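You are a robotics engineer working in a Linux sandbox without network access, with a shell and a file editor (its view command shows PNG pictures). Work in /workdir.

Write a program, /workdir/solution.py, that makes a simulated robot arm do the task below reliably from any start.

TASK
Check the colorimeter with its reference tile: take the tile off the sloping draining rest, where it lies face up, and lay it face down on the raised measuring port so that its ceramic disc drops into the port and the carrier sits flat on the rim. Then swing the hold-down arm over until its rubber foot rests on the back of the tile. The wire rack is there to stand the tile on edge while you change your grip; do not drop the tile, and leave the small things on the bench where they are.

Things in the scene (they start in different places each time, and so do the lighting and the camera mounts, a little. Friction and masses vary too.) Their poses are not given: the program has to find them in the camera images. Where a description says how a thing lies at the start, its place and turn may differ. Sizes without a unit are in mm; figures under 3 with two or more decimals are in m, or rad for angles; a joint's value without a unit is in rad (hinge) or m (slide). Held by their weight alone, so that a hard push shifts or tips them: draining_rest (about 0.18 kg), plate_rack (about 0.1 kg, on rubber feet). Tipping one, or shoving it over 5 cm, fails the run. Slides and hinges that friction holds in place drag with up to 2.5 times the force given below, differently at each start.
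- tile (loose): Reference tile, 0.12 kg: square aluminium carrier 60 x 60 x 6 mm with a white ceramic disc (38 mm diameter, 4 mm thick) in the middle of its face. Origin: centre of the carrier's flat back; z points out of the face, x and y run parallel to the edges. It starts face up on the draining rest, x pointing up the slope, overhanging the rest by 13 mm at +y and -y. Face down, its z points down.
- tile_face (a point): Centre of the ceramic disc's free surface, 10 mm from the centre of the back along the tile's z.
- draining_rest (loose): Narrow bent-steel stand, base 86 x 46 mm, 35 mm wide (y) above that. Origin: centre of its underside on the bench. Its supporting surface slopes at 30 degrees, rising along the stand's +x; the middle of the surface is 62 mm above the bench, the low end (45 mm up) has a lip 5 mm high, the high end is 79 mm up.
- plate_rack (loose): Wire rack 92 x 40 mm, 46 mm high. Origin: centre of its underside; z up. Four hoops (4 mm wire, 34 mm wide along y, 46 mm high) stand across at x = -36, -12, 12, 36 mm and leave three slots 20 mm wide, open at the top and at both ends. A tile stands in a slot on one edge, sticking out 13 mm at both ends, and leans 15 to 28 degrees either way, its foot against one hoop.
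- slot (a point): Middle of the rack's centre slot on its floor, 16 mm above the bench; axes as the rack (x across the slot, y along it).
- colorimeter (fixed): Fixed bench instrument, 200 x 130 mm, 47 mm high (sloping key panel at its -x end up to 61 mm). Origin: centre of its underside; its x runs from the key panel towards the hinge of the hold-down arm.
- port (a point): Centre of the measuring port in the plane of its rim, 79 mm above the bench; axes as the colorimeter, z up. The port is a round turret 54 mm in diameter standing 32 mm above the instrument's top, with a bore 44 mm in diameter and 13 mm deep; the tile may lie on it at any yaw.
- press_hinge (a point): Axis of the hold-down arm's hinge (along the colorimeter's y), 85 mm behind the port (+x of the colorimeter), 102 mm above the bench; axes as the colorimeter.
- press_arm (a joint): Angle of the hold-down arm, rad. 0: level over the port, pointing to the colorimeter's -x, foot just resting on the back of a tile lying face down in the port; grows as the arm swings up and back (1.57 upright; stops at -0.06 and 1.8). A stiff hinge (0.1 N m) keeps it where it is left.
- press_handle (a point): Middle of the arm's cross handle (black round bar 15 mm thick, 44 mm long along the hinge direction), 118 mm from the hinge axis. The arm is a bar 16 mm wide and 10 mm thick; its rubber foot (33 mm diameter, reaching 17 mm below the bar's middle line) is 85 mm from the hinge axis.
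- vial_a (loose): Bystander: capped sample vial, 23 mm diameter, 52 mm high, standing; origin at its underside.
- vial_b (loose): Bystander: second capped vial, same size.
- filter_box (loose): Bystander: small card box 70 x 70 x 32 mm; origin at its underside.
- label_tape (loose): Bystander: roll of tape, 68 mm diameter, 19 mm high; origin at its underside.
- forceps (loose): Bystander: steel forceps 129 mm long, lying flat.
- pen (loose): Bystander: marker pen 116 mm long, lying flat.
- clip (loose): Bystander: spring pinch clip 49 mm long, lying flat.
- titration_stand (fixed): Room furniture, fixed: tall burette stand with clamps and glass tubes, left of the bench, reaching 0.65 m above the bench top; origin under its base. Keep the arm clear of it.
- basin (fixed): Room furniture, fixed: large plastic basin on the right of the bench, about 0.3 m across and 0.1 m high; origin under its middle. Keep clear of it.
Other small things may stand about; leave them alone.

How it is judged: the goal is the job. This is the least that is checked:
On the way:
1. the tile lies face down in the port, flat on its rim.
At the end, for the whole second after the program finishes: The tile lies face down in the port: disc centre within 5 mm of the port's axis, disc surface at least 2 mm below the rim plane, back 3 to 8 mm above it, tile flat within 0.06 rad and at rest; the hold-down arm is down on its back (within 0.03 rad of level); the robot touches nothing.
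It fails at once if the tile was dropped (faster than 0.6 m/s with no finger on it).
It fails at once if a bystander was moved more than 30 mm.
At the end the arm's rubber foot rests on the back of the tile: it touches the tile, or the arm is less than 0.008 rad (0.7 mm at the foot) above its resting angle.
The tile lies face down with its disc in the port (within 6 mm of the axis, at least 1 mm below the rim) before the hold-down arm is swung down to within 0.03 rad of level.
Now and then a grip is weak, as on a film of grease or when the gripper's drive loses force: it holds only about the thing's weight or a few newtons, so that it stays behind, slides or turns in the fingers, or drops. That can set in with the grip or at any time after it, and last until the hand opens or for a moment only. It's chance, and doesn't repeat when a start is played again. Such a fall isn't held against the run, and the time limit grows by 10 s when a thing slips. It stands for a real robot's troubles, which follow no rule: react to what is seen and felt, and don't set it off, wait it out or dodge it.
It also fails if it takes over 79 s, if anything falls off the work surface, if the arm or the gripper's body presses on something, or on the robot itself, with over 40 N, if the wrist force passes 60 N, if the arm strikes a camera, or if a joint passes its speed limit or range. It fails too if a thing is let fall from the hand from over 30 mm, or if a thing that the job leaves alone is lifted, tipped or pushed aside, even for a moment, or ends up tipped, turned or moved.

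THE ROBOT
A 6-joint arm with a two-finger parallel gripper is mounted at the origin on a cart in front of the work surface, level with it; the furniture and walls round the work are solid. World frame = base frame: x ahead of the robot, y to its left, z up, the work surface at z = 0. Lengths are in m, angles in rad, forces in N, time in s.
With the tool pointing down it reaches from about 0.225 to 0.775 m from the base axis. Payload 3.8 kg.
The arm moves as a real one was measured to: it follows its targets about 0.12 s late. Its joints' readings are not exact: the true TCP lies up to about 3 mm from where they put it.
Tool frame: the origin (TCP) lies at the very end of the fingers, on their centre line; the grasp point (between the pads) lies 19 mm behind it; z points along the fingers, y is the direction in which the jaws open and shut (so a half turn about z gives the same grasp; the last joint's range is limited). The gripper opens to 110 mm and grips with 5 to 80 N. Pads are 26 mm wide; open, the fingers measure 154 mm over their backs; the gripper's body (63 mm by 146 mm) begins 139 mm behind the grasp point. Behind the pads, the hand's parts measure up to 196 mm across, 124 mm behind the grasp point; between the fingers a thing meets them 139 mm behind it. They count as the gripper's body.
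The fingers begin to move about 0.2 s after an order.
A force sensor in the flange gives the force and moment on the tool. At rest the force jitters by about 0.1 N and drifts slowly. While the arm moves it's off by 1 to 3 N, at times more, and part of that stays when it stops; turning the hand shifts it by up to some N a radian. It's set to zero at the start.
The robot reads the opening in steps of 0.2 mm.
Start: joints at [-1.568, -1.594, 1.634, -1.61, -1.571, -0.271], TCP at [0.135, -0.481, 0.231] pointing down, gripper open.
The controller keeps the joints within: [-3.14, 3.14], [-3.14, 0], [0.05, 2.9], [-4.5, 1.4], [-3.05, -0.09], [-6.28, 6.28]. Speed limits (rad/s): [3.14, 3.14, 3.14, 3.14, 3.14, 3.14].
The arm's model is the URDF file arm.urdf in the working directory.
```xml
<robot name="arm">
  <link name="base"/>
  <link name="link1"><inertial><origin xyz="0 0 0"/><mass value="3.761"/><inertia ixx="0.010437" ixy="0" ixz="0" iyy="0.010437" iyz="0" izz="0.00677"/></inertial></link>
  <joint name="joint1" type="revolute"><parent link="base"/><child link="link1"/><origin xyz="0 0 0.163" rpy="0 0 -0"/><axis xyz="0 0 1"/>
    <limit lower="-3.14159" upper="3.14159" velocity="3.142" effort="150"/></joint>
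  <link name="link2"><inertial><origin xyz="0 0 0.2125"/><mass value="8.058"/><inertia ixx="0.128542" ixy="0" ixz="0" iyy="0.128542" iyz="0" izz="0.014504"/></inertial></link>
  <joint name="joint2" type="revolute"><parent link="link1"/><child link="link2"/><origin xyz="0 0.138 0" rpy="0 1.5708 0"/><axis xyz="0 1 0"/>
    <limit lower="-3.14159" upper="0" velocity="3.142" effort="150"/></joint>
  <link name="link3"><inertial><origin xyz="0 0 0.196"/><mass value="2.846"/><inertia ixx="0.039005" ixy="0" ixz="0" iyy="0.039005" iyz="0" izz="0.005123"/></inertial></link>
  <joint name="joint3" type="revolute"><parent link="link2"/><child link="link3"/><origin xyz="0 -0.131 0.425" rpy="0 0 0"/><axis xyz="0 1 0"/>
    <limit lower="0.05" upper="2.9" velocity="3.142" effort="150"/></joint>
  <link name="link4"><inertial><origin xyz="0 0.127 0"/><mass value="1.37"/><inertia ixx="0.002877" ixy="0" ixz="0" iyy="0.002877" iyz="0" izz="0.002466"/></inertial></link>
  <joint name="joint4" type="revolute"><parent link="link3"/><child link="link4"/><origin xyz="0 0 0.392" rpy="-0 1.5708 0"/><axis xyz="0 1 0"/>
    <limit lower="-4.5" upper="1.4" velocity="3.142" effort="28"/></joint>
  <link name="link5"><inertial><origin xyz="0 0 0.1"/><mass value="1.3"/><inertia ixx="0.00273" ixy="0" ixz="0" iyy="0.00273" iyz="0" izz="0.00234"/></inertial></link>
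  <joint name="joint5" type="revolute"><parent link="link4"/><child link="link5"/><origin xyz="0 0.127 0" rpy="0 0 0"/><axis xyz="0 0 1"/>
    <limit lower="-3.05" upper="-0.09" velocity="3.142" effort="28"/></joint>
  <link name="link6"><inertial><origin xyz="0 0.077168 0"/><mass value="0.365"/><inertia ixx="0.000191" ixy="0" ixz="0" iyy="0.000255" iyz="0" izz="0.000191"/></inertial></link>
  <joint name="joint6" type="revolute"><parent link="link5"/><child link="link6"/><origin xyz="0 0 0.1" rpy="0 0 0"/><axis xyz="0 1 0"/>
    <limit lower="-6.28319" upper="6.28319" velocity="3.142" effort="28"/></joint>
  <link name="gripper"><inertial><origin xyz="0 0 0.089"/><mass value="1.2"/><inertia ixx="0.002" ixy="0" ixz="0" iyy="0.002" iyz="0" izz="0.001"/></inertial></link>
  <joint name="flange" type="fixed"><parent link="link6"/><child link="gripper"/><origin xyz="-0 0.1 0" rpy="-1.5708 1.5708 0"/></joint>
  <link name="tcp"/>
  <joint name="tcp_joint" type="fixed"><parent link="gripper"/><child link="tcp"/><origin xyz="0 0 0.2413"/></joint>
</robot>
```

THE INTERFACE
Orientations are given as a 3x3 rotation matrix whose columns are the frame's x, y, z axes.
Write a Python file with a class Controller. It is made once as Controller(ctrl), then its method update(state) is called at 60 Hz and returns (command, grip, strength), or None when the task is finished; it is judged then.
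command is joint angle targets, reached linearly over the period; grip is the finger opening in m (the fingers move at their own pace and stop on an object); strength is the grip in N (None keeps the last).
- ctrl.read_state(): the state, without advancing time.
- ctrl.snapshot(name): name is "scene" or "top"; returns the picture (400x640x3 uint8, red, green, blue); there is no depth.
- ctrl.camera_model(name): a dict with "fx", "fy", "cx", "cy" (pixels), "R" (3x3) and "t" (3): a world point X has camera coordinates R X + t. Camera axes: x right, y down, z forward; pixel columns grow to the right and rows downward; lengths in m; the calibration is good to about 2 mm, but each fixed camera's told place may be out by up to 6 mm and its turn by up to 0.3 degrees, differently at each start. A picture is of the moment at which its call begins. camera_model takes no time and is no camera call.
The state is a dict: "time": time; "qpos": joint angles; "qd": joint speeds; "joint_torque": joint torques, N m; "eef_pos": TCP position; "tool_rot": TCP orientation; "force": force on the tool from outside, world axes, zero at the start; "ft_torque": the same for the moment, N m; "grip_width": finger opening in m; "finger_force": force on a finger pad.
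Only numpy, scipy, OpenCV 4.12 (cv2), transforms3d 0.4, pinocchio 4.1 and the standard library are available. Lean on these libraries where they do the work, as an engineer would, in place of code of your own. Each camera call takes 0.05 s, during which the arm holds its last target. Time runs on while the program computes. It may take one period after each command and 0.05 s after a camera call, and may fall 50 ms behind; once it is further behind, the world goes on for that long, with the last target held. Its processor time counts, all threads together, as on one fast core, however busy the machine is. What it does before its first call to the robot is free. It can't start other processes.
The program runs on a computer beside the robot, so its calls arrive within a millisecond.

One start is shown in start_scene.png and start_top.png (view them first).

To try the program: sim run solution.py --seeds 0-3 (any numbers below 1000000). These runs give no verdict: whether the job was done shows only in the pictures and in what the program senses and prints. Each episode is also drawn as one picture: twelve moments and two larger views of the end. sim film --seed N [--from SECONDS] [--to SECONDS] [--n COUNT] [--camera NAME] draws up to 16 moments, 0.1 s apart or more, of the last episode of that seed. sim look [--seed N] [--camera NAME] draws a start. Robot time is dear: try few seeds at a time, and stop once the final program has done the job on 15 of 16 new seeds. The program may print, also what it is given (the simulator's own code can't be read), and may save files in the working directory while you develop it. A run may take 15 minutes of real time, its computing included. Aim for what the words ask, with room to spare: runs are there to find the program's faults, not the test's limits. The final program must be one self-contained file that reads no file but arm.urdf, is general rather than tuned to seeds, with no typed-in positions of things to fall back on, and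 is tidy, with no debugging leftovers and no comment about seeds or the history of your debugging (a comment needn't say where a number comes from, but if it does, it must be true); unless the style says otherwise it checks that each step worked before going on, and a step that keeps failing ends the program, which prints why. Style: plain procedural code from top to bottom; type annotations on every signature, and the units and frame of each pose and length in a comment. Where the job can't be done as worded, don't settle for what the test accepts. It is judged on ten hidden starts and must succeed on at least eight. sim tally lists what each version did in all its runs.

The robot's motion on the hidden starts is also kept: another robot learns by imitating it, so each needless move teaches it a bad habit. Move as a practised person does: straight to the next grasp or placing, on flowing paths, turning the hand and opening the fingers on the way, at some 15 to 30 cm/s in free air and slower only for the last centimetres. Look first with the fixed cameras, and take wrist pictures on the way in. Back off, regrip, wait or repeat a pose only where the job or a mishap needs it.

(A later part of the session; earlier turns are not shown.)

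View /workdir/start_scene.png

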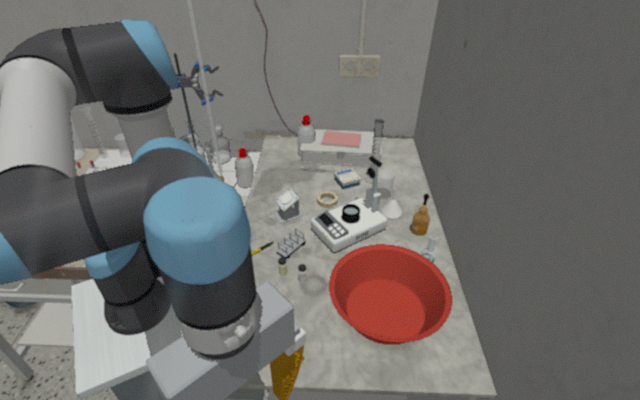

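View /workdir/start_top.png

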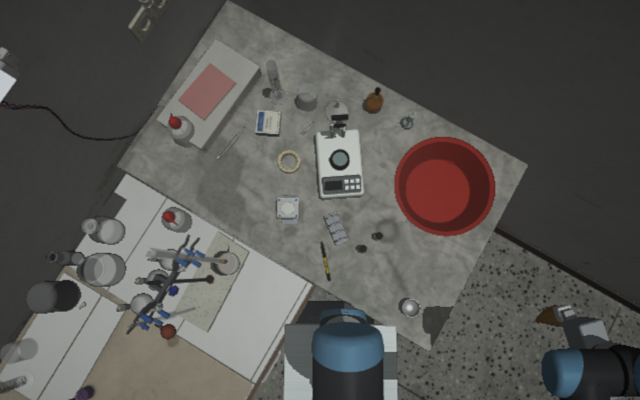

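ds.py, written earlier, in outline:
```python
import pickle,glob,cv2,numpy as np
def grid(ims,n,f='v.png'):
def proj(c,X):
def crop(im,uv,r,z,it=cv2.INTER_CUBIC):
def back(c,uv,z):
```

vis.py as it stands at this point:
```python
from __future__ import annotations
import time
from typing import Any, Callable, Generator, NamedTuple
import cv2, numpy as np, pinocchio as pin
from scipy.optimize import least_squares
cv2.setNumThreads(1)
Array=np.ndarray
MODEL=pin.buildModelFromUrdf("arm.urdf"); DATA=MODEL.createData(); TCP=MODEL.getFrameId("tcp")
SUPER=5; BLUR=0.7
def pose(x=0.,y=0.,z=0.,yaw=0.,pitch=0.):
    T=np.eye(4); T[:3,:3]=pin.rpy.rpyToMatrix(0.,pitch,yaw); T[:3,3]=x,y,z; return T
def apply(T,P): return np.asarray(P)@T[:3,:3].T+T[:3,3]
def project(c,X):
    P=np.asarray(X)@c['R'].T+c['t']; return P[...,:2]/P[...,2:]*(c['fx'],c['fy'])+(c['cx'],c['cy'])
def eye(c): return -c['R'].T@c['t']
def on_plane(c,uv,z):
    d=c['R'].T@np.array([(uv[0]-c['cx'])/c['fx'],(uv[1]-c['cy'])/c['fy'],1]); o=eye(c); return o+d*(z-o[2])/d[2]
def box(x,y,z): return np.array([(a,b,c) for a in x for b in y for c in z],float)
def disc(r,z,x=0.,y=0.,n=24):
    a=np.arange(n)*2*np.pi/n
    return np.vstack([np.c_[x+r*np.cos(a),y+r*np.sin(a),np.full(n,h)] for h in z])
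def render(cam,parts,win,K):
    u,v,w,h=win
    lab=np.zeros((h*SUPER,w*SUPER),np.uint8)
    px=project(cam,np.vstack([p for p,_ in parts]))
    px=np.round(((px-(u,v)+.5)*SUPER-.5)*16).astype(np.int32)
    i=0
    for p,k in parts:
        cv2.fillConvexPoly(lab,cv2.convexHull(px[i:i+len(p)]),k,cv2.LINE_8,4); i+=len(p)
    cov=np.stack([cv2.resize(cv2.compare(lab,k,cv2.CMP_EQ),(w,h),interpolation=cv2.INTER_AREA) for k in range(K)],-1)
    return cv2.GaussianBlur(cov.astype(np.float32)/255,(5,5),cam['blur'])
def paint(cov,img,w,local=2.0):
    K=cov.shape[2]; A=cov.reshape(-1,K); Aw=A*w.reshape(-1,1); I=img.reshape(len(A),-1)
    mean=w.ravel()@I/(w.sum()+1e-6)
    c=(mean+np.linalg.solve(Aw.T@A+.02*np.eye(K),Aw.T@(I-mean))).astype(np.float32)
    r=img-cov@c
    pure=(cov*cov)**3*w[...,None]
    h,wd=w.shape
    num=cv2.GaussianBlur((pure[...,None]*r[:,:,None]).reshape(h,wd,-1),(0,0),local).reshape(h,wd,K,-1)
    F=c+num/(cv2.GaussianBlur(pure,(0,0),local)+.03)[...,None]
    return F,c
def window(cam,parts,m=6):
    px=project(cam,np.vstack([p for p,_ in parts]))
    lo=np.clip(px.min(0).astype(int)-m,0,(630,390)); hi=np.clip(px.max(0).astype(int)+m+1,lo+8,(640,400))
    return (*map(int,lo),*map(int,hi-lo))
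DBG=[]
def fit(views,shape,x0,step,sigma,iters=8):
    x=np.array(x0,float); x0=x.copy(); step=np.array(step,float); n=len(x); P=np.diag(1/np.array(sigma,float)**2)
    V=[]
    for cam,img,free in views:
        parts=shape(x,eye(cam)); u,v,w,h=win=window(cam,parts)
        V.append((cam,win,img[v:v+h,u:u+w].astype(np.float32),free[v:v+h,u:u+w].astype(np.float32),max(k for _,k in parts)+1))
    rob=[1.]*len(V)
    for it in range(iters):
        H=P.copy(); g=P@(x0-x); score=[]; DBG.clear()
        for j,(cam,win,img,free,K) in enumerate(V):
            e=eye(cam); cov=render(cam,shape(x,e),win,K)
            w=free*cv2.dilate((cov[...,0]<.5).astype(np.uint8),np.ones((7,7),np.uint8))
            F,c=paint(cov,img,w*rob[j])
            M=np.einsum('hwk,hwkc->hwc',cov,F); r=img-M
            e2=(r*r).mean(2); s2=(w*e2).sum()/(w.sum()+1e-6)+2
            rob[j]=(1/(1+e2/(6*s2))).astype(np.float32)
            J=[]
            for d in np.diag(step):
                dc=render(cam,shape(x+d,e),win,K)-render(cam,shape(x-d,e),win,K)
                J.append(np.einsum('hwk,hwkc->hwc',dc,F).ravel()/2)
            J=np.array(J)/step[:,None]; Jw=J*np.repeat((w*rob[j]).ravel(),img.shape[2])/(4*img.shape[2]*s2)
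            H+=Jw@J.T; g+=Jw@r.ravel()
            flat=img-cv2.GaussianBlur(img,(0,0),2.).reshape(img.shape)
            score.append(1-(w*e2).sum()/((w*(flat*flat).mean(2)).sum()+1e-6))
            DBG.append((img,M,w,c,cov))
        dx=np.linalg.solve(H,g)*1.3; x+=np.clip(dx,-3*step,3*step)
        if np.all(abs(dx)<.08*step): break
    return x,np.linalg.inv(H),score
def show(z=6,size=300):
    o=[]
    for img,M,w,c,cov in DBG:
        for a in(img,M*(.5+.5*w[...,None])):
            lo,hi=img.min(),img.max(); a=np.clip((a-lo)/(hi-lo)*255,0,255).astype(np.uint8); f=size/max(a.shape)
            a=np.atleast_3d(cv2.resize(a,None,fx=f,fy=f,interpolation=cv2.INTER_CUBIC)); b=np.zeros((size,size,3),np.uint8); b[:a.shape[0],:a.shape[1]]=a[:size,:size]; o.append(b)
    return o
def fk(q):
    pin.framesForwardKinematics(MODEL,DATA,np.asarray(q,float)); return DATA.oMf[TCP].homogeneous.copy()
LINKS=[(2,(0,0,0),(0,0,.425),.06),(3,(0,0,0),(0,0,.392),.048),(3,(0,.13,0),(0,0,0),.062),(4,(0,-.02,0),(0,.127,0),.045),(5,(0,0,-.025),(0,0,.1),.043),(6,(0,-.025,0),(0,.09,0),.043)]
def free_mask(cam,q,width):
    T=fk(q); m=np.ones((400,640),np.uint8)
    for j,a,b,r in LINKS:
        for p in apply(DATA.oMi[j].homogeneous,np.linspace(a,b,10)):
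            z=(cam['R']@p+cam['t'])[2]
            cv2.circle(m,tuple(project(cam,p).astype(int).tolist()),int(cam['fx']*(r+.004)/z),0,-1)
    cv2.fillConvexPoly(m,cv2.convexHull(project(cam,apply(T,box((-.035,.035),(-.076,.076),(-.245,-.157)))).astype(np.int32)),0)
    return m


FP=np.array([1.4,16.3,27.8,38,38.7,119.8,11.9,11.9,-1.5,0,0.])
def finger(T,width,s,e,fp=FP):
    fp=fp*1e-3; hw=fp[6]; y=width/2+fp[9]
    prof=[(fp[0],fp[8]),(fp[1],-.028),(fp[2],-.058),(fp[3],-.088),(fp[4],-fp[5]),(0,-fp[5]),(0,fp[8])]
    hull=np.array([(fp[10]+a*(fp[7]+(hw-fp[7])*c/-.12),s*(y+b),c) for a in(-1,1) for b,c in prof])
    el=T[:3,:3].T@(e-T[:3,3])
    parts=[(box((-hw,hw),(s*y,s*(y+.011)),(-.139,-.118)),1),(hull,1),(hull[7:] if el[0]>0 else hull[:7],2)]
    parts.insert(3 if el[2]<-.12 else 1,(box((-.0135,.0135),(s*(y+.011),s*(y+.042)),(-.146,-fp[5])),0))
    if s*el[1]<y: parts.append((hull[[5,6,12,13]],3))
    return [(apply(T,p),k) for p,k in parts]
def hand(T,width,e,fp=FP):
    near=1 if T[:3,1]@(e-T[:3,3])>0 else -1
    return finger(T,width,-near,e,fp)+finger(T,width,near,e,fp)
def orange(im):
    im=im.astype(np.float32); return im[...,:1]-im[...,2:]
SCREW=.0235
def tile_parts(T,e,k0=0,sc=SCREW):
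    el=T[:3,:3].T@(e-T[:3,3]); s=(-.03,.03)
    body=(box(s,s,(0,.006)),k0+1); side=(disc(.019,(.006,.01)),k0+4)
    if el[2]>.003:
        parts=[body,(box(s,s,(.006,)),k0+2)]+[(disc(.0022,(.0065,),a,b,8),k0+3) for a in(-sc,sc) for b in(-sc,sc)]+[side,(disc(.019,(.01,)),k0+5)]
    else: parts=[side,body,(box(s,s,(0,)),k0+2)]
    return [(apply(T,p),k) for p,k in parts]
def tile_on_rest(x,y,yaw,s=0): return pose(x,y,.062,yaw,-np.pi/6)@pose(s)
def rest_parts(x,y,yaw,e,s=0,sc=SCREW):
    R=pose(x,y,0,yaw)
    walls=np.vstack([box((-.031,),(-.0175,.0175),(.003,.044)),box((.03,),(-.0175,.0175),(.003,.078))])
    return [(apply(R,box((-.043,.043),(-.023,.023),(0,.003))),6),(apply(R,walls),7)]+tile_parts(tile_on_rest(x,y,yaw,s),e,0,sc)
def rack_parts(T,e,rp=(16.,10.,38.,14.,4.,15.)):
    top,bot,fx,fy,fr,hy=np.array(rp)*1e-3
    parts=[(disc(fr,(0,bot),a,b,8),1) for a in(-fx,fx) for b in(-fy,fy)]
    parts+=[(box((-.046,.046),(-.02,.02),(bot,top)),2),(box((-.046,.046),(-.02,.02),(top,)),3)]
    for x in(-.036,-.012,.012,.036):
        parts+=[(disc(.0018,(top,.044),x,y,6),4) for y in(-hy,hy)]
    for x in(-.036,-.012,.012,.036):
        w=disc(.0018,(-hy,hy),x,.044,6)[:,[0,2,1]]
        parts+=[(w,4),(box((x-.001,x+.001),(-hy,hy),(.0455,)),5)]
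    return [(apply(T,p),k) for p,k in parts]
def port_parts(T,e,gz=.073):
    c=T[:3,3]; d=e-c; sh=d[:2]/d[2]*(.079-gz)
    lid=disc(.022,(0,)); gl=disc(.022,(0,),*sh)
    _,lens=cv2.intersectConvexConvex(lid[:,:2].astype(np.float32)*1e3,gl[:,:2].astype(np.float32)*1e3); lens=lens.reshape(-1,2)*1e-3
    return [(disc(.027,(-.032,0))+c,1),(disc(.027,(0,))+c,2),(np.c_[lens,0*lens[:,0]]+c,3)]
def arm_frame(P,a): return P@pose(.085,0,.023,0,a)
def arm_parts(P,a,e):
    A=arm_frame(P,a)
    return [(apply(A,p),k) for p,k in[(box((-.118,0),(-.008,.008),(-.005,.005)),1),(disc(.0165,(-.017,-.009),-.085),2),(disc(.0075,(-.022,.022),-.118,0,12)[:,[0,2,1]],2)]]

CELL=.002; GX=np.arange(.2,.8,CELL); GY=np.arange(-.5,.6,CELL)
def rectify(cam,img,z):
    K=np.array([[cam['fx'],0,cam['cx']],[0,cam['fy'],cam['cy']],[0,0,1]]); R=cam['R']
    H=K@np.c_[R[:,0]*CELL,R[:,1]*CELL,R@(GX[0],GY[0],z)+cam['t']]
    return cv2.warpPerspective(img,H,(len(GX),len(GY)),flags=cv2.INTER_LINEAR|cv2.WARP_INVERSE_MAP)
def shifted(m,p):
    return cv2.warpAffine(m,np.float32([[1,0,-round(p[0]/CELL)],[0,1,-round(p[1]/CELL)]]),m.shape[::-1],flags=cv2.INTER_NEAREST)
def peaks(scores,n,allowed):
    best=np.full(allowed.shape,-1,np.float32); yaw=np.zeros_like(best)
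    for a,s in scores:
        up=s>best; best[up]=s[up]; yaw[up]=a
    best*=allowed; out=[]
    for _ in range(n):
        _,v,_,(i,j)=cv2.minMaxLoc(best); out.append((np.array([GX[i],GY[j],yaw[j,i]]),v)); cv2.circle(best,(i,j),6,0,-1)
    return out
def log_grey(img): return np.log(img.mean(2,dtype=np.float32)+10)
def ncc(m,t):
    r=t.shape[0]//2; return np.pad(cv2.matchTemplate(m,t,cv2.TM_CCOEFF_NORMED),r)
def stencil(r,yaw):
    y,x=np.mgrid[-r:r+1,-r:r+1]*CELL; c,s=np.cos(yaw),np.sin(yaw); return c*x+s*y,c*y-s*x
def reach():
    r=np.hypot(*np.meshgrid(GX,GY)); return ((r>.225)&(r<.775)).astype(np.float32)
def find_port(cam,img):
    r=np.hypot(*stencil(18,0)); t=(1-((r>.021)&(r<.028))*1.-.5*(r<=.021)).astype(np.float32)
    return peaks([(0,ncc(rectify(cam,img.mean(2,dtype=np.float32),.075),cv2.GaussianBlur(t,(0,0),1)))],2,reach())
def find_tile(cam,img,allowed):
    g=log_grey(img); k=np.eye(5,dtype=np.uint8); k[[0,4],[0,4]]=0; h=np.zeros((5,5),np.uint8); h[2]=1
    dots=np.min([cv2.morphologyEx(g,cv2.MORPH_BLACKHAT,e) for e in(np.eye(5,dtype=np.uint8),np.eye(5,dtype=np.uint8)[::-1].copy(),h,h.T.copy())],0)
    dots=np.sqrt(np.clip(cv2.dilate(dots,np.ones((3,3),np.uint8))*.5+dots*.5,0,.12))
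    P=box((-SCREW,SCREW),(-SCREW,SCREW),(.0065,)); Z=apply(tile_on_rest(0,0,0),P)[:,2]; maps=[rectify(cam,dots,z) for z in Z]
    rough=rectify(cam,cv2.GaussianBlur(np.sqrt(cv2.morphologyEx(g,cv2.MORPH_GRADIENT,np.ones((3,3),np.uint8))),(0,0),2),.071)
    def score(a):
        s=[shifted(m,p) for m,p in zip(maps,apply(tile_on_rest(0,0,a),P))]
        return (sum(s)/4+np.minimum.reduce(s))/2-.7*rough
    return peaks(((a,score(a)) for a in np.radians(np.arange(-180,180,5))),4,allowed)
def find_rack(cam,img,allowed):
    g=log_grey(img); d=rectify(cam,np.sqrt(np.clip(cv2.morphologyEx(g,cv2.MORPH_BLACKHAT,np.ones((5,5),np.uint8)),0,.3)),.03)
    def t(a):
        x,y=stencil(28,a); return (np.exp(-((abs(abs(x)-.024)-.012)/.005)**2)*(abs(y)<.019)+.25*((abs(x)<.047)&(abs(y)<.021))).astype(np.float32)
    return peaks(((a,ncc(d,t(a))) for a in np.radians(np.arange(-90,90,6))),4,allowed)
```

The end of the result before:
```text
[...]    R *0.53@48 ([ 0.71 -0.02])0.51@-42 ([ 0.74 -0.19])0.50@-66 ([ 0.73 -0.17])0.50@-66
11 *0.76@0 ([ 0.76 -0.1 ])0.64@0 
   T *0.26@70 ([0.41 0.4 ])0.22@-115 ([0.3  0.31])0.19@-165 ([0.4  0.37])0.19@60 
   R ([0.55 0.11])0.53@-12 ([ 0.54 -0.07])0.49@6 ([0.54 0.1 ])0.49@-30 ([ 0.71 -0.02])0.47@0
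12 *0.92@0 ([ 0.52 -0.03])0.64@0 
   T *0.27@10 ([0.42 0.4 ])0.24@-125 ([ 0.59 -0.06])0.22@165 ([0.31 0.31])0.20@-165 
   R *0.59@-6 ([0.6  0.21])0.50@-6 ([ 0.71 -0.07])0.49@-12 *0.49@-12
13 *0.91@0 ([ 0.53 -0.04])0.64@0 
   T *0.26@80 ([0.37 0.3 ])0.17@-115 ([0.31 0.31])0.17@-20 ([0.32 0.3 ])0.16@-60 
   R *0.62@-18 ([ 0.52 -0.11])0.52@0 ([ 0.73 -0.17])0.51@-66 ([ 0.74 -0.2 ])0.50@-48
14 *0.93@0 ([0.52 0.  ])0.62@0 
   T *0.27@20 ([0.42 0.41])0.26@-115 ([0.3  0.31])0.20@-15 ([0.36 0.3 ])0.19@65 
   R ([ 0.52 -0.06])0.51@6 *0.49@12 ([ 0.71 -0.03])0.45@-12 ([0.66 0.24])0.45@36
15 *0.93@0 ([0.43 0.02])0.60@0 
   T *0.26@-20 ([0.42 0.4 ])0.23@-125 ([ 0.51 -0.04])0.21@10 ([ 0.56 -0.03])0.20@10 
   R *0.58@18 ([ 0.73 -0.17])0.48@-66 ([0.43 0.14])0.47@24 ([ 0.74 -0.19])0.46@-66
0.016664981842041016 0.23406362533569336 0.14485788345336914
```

```bash
cd /workdir; python - <<'E'
s=open('vis.py').read()
a=s.index('def rest_parts'); b=s.index('def rack_parts')
s=s[:a]+'''RP=np.array([0,23.5,-29,29,3,-32.,4.])
def rest_parts(x,y,yaw,e,rp=RP):
    s,sc,w0,w1,bt,lip,lh=np.array(rp)*1e-3
    R=pose(x,y,0,yaw); w=(-.0175,.0175); S=tile_on_rest(x,y,yaw)
    base=box((-.043,.043),(-.023,.023),(0,bt))
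    walls=[(apply(R,box((a-.0012,a+.0012),w,(bt,.059+a*.577))),7) for a in(w0,w1)]
    return [(apply(R,base),7),(apply(R,base[1::2]),6)]+walls+[(apply(S,box((lip-.002,.033),w,(-.003,0))),7)]+tile_parts(tile_on_rest(x,y,yaw,s),e,0,sc)+[(apply(S,box((lip-.002,lip),w,(0,lh))),8)]
'''+s[b:]
s=s.replace("gz=.073","gz=.0685")
open('vis.py','w').write(s)
E
cat > t2.py <<'E'
from vis import *
from ds import DS,grid,TILE,RACK,PORT
import sys
what=sys.argv[1]; ims=[]; PP=[]
TY=[30,10,25,20,-5,20,5,25,40,40,-5,-20,10,-10,20,-20]; RY=[48,12,-28,-6,-18,18,-12,24,-12,12,48,-12,-6,-18,12,18]
for k,d in DS.items():
    m=d['more'][0] if 'more' in d and what!='port' and k in (2,5,7,8,9,10,11,15) else d
    V={n:(d[n+'_cam'],e[n],free_mask(d[n+'_cam'],(e.get('st') or e[n+'_st'])['qpos'],.11)) for n,e in(('top',d),('scene',d))}
    def per(shape,x0,step,sig): return fit([V[n]],shape,x0,step,sig,12)
    n='top'; xp,C,s=per(lambda x,e:port_parts(pose(x[0],x[1],.079),e),PORT[k][:2],[.001]*2,[.005,.005]); a=show(size=220)
    n='scene'; xs=xp
    for _ in range(2): xs,C,s2=per(lambda x,e:port_parts(pose(x[0],x[1],.079),e),xs,[.001]*2,[.01,.01])
    off=np.r_[xs[:2]-xp[:2],0]
    if what=='port':
        ims+=a+show(size=220); o=[]
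        for n,x in(('top',xp),('scene',xs)):
            L=[]
            for b in(.4,.5,.6,.7,.8,.9,1.):
                L.append(fit([(dict(V[n][0],blur=b),)+V[n][1:]],lambda x,e:port_parts(pose(x[0],x[1],.079),e),x,[.001]*2,[.01,.01],2)[2][0])
            o.append((np.argmax(L),round(max(L),2)))
        print(k,xp.round(4),(off*1e3).round(1),np.round(s+s2,2),o);  continue
    if what=='tile': sh=lambda x,e:rest_parts(*x[:3],e,x[3:]); P=TILE[k]+(.006,.002,0); ex=list(RP); y=TY[k]
    else: sh=lambda x,e:rack_parts(pose(x[0],x[1],0,x[2]),e,x[3:]); P=RACK[k]; ex=[16,7,35,12.5,6,15]; y=RY[k]
    n='top'; x0=np.r_[P[:2],np.radians(y),ex]
    st=[.001,.001,.03]+[1]*len(ex)
    x,C,s=per(sh,x0,st,[.01,.01,.2]+[.01]*len(ex)); ims+=show(size=220)
    x1,_,s1=per(sh,x,st,[.005,.005,.2]+[2]*len(ex))
    if m is not d: V['scene']=(m['scene_cam'],m['scene'],free_mask(m['scene_cam'],m['scene_st']['qpos'],.08)*(1-cv2.dilate((orange(m['scene'])>45).astype(np.uint8),np.ones((5,5),np.uint8))))
    n='scene'; x2,C2,s2=per(sh,x+np.r_[off,[0]*len(ex)],st,[.005,.005,.2]+[.01]*len(ex)); ims+=show(size=220)
    x3,_,s3=per(sh,x2,st,[.005,.005,.2]+[2]*len(ex)); PP.append([x1[3:],x3[3:]])
    R=pose(yaw=x[2])[:2,:2]
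    print(k,x[:2].round(4),np.degrees(x[2]).round(1),((x2[:2]-x[:2]-off[:2])@R*1e3).round(1),np.degrees(x2[2]-x[2]).round(1),np.round(s+s2,2),(np.diag(C)[:3]**.5*1e3).round(1),(np.diag(C2)[:3]**.5*1e3).round(1))
if PP: print(np.median(PP,0).round(1))
grid(ims,8,what+'.png')
E
export OMP_NUM_THREADS=1; for w in port tile rack; do python t2.py $w > $w.txt & done; wait; cat port.txt tile.txt rack.txt
```

View /workdir/rack.png

```text
0 [ 0.5601 -0.0596] [-1.6  0.7  0. ] [0.85 0.85] [(np.int64(3), np.float32(0.9)), (np.int64(3), np.float32(0.85))]
1 [0.5857 0.0399] [ 8.1 -7.9  0. ] [0.81 0.69] [(np.int64(3), np.float32(0.86)), (np.int64(4), np.float32(0.69))]
2 [0.5544 0.0389] [-7.3  2.   0. ] [0.84 0.67] [(np.int64(3), np.float32(0.88)), (np.int64(4), np.float32(0.69))]
3 [ 0.5906 -0.0483] [-1.7  1.9  0. ] [0.92 0.62] [(np.int64(3), np.float32(0.93)), (np.int64(4), np.float32(0.67))]
4 [0.5288 0.0066] [ 2.6 -1.   0. ] [0.93 0.76] [(np.int64(3), np.float32(0.94)), (np.int64(4), np.float32(0.75))]
5 [0.4632 0.0378] [ 2.  -2.1  0. ] [0.91 0.62] [(np.int64(3), np.float32(0.94)), (np.int64(4), np.float32(0.62))]
6 [0.6067 0.0669] [3.2 6.1 0. ] [0.86 0.75] [(np.int64(4), np.float32(0.9)), (np.int64(4), np.float32(0.75))]
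7 [0.5559 0.0202] [-4.  -2.5  0. ] [0.94 0.67] [(np.int64(3), np.float32(0.95)), (np.int64(4), np.float32(0.64))]
8 [ 0.5103 -0.0075] [ 6.8 -0.4  0. ] [0.93 0.79] [(np.int64(3), np.float32(0.95)), (np.int64(3), np.float32(0.79))]
9 [ 0.4664 -0.0246] [-8.1  2.8  0. ] [0.81 0.71] [(np.int64(4), np.float32(0.86)), (np.int64(4), np.float32(0.71))]
10 [ 0.5918 -0.0293] [6.5 3.  0. ] [0.89 0.8 ] [(np.int64(3), np.float32(0.92)), (np.int64(3), np.float32(0.81))]
11 [ 0.6104 -0.024 ] [ 0.6 -5.1  0. ] [0.87 0.73] [(np.int64(3), np.float32(0.88)), (np.int64(4), np.float32(0.73))]
12 [ 0.5914 -0.0582] [ 1.  -8.4  0. ] [0.9  0.68] [(np.int64(3), np.float32(0.92)), (np.int64(5), np.float32(0.67))]
13 [ 0.5996 -0.0678] [-4.5 -1.7  0. ] [0.9  0.72] [(np.int64(3), np.float32(0.93)), (np.int64(4), np.float32(0.72))]
14 [ 0.5967 -0.0193] [ 1.9 -1.1  0. ] [0.85 0.82] [(np.int64(3), np.float32(0.9)), (np.int64(3), np.float32(0.83))]
15 [0.5027 0.0047] [ 2.6 -6.6  0. ] [0.86 0.67] [(np.int64(4), np.float32(0.91)), (np.int64(4), np.float32(0.67))]
0 [0.5166 0.3748] 27.6 [2.8 5.2] 2.1 [0.44 0.16] [0.2 0.2 7.5] [ 0.4  0.5 20.1]
1 [0.5445 0.2868] 11.9 [0.3 7.4] 6.4 [ 0.24 -0.03] [0.2 0.3 9. ] [ 0.4  0.5 18.6]
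2 [0.5214 0.2968] 21.4 [ 1.  -0.6] 30.1 [0.31 0.07] [ 0.2  0.3 11. ] [ 0.7  1.  29. ]
3 [0.5487 0.2508] 22.5 [-2.7 -3.5] 0.6 [ 0.18 -0.02] [ 0.2  0.3 11.6] [ 0.4  0.4 18. ]
4 [0.629 0.273] -11.9 [-3.6  0.3] -1.1 [0.32 0.35] [0.2 0.2 8.7] [ 0.3  0.4 14.7]
5 [0.4918 0.3372] 15.6 [2.9 1.8] -0.4 [0.37 0.27] [0.2 0.2 7.4] [ 0.3  0.4 13.7]
6 [0.4996 0.3602] 2.0 [-0.9 -0.1] 4.2 [0.29 0.1 ] [0.2 0.2 8.6] [ 0.4  0.6 15.4]
7 [0.4731 0.2359] 24.4 [1.3 1.3] 4.0 [0.3  0.19] [0.2 0.2 8.3] [ 0.4  0.6 17.4]
8 [0.5982 0.3003] 38.8 [-3.7 -0.5] 2.2 [0.42 0.4 ] [0.2 0.2 7.4] [ 0.5  0.6 22.1]
9 [0.4871 0.1814] 42.2 [2.6 2.8] 7.4 [0.38 0.5 ] [0.2 0.2 8.5] [ 0.4  0.4 15.6]
10 [0.5957 0.243 ] -7.0 [-2.5  3.6] -1.5 [0.37 0.82] [0.2 0.2 7.9] [ 0.5  0.6 24.8]
11 [0.4494 0.1623] -24.7 [-1.6 -0.3] 0.1 [ 0.39 -0.21] [0.2 0.2 9.3] [ 0.4  0.5 14.8]
12 [0.4686 0.2197] 13.6 [-1.2  0.6] 3.5 [0.4  0.32] [0.2 0.2 7.6] [ 0.3  0.4 13.5]
13 [0.6475 0.2523] -17.2 [-2.7  2.1] 1.9 [0.2  0.13] [ 0.3  0.3 12.9] [ 0.4  0.5 19.7]
14 [0.493  0.1917] 20.8 [0.6 1.7] 0.8 [0.23 0.37] [ 0.2  0.3 10. ] [ 0.3  0.3 11. ]
15 [0.5808 0.2128] -20.5 [-1.9 -0.4] -6.7 [0.09 0.02] [ 0.3  0.3 10.9] [ 0.8  0.7 30.2]
[[  0.5  24.  -27.5  29.4   3.  -33.8   3.5]
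 [  0.6  24.3 -24.5  27.7   2.  -30.5   4. ]]
0 [0.4526 0.1378] 46.3 [0.6 1. ] 0.5 [0.07 0.68] [ 0.3  0.2 11.4] [0.2 0.2 7.1]
1 [0.4026 0.1931] 12.5 [1.7 1.5] -0.3 [0.27 0.73] [ 0.2  0.5 15.2] [ 0.3  0.3 10.4]
2 [0.5096 0.1826] -27.6 [0.2 1.4] 3.7 [-0.2   0.43] [0.3 0.2 7.2] [ 0.4  0.4 14.7]
3 [0.4903 0.0692] -9.1 [ 1.9 -3.4] 0.2 [0.36 0.56] [ 0.2  0.4 12.8] [0.2 0.2 7.6]
4 [0.5299 0.1705] -19.3 [-2.3 -1.6] -0.1 [0.45 0.8 ] [0.2 0.2 6. ] [0.2 0.2 6.1]
5 [0.4747 0.2108] 17.1 [-2.  -0.3] 1.1 [0.41 0.76] [0.2 0.2 7.2] [0.2 0.3 8.7]
6 [0.4588 0.1949] -11.3 [-1.9 -1.2] -0.5 [0.37 0.74] [0.2 0.2 6.5] [0.2 0.2 7.3]
7 [0.4923 0.1574] 25.9 [1.7 0.4] 1.9 [0.24 0.39] [ 0.2  0.3 11.4] [ 0.4  0.4 11.8]
8 [0.4389 0.1433] -10.5 [-1.  -2.8] -0.3 [0.52 0.79] [0.1 0.2 5.9] [0.2 0.2 5.5]
9 [0.6087 0.1913] 14.9 [-0.3  2.1] 1.0 [0.21 0.45] [ 0.2  0.4 11.5] [ 0.7  0.5 19.5]
10 [0.4433 0.1935] 48.4 [-1.2  1.8] 1.8 [0.1  0.71] [ 0.3  0.3 11. ] [0.2 0.3 8. ]
11 [0.5613 0.1166] -7.3 [-3.2 -0.1] 0.1 [-0.25  0.17] [ 0.3  0.3 10.9] [ 0.4  0.4 12.6]
12 [0.5786 0.2092] -6.2 [-2.  -2.4] 0.3 [0.51 0.8 ] [0.2 0.2 5.9] [0.2 0.2 6.4]
13 [0.5644 0.1682] -19.0 [-0.5 -1.2] 0.6 [0.56 0.8 ] [0.2 0.2 6.3] [0.2 0.2 6.5]
14 [0.5678 0.11  ] 12.6 [ 0.6 -1. ] -1.3 [0.06 0.4 ] [ 0.3  0.3 10.6] [ 0.3  0.3 10.3]
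15 [0.4508 0.1457] 19.4 [0.2 0.3] 1.0 [0.33 0.55] [0.2 0.2 8.4] [ 0.3  0.4 10. ]
[[16.3  7.2 35.  12.5  6.  15.8]
 [15.4  6.  33.8 12.1  6.5 14.3]]
```

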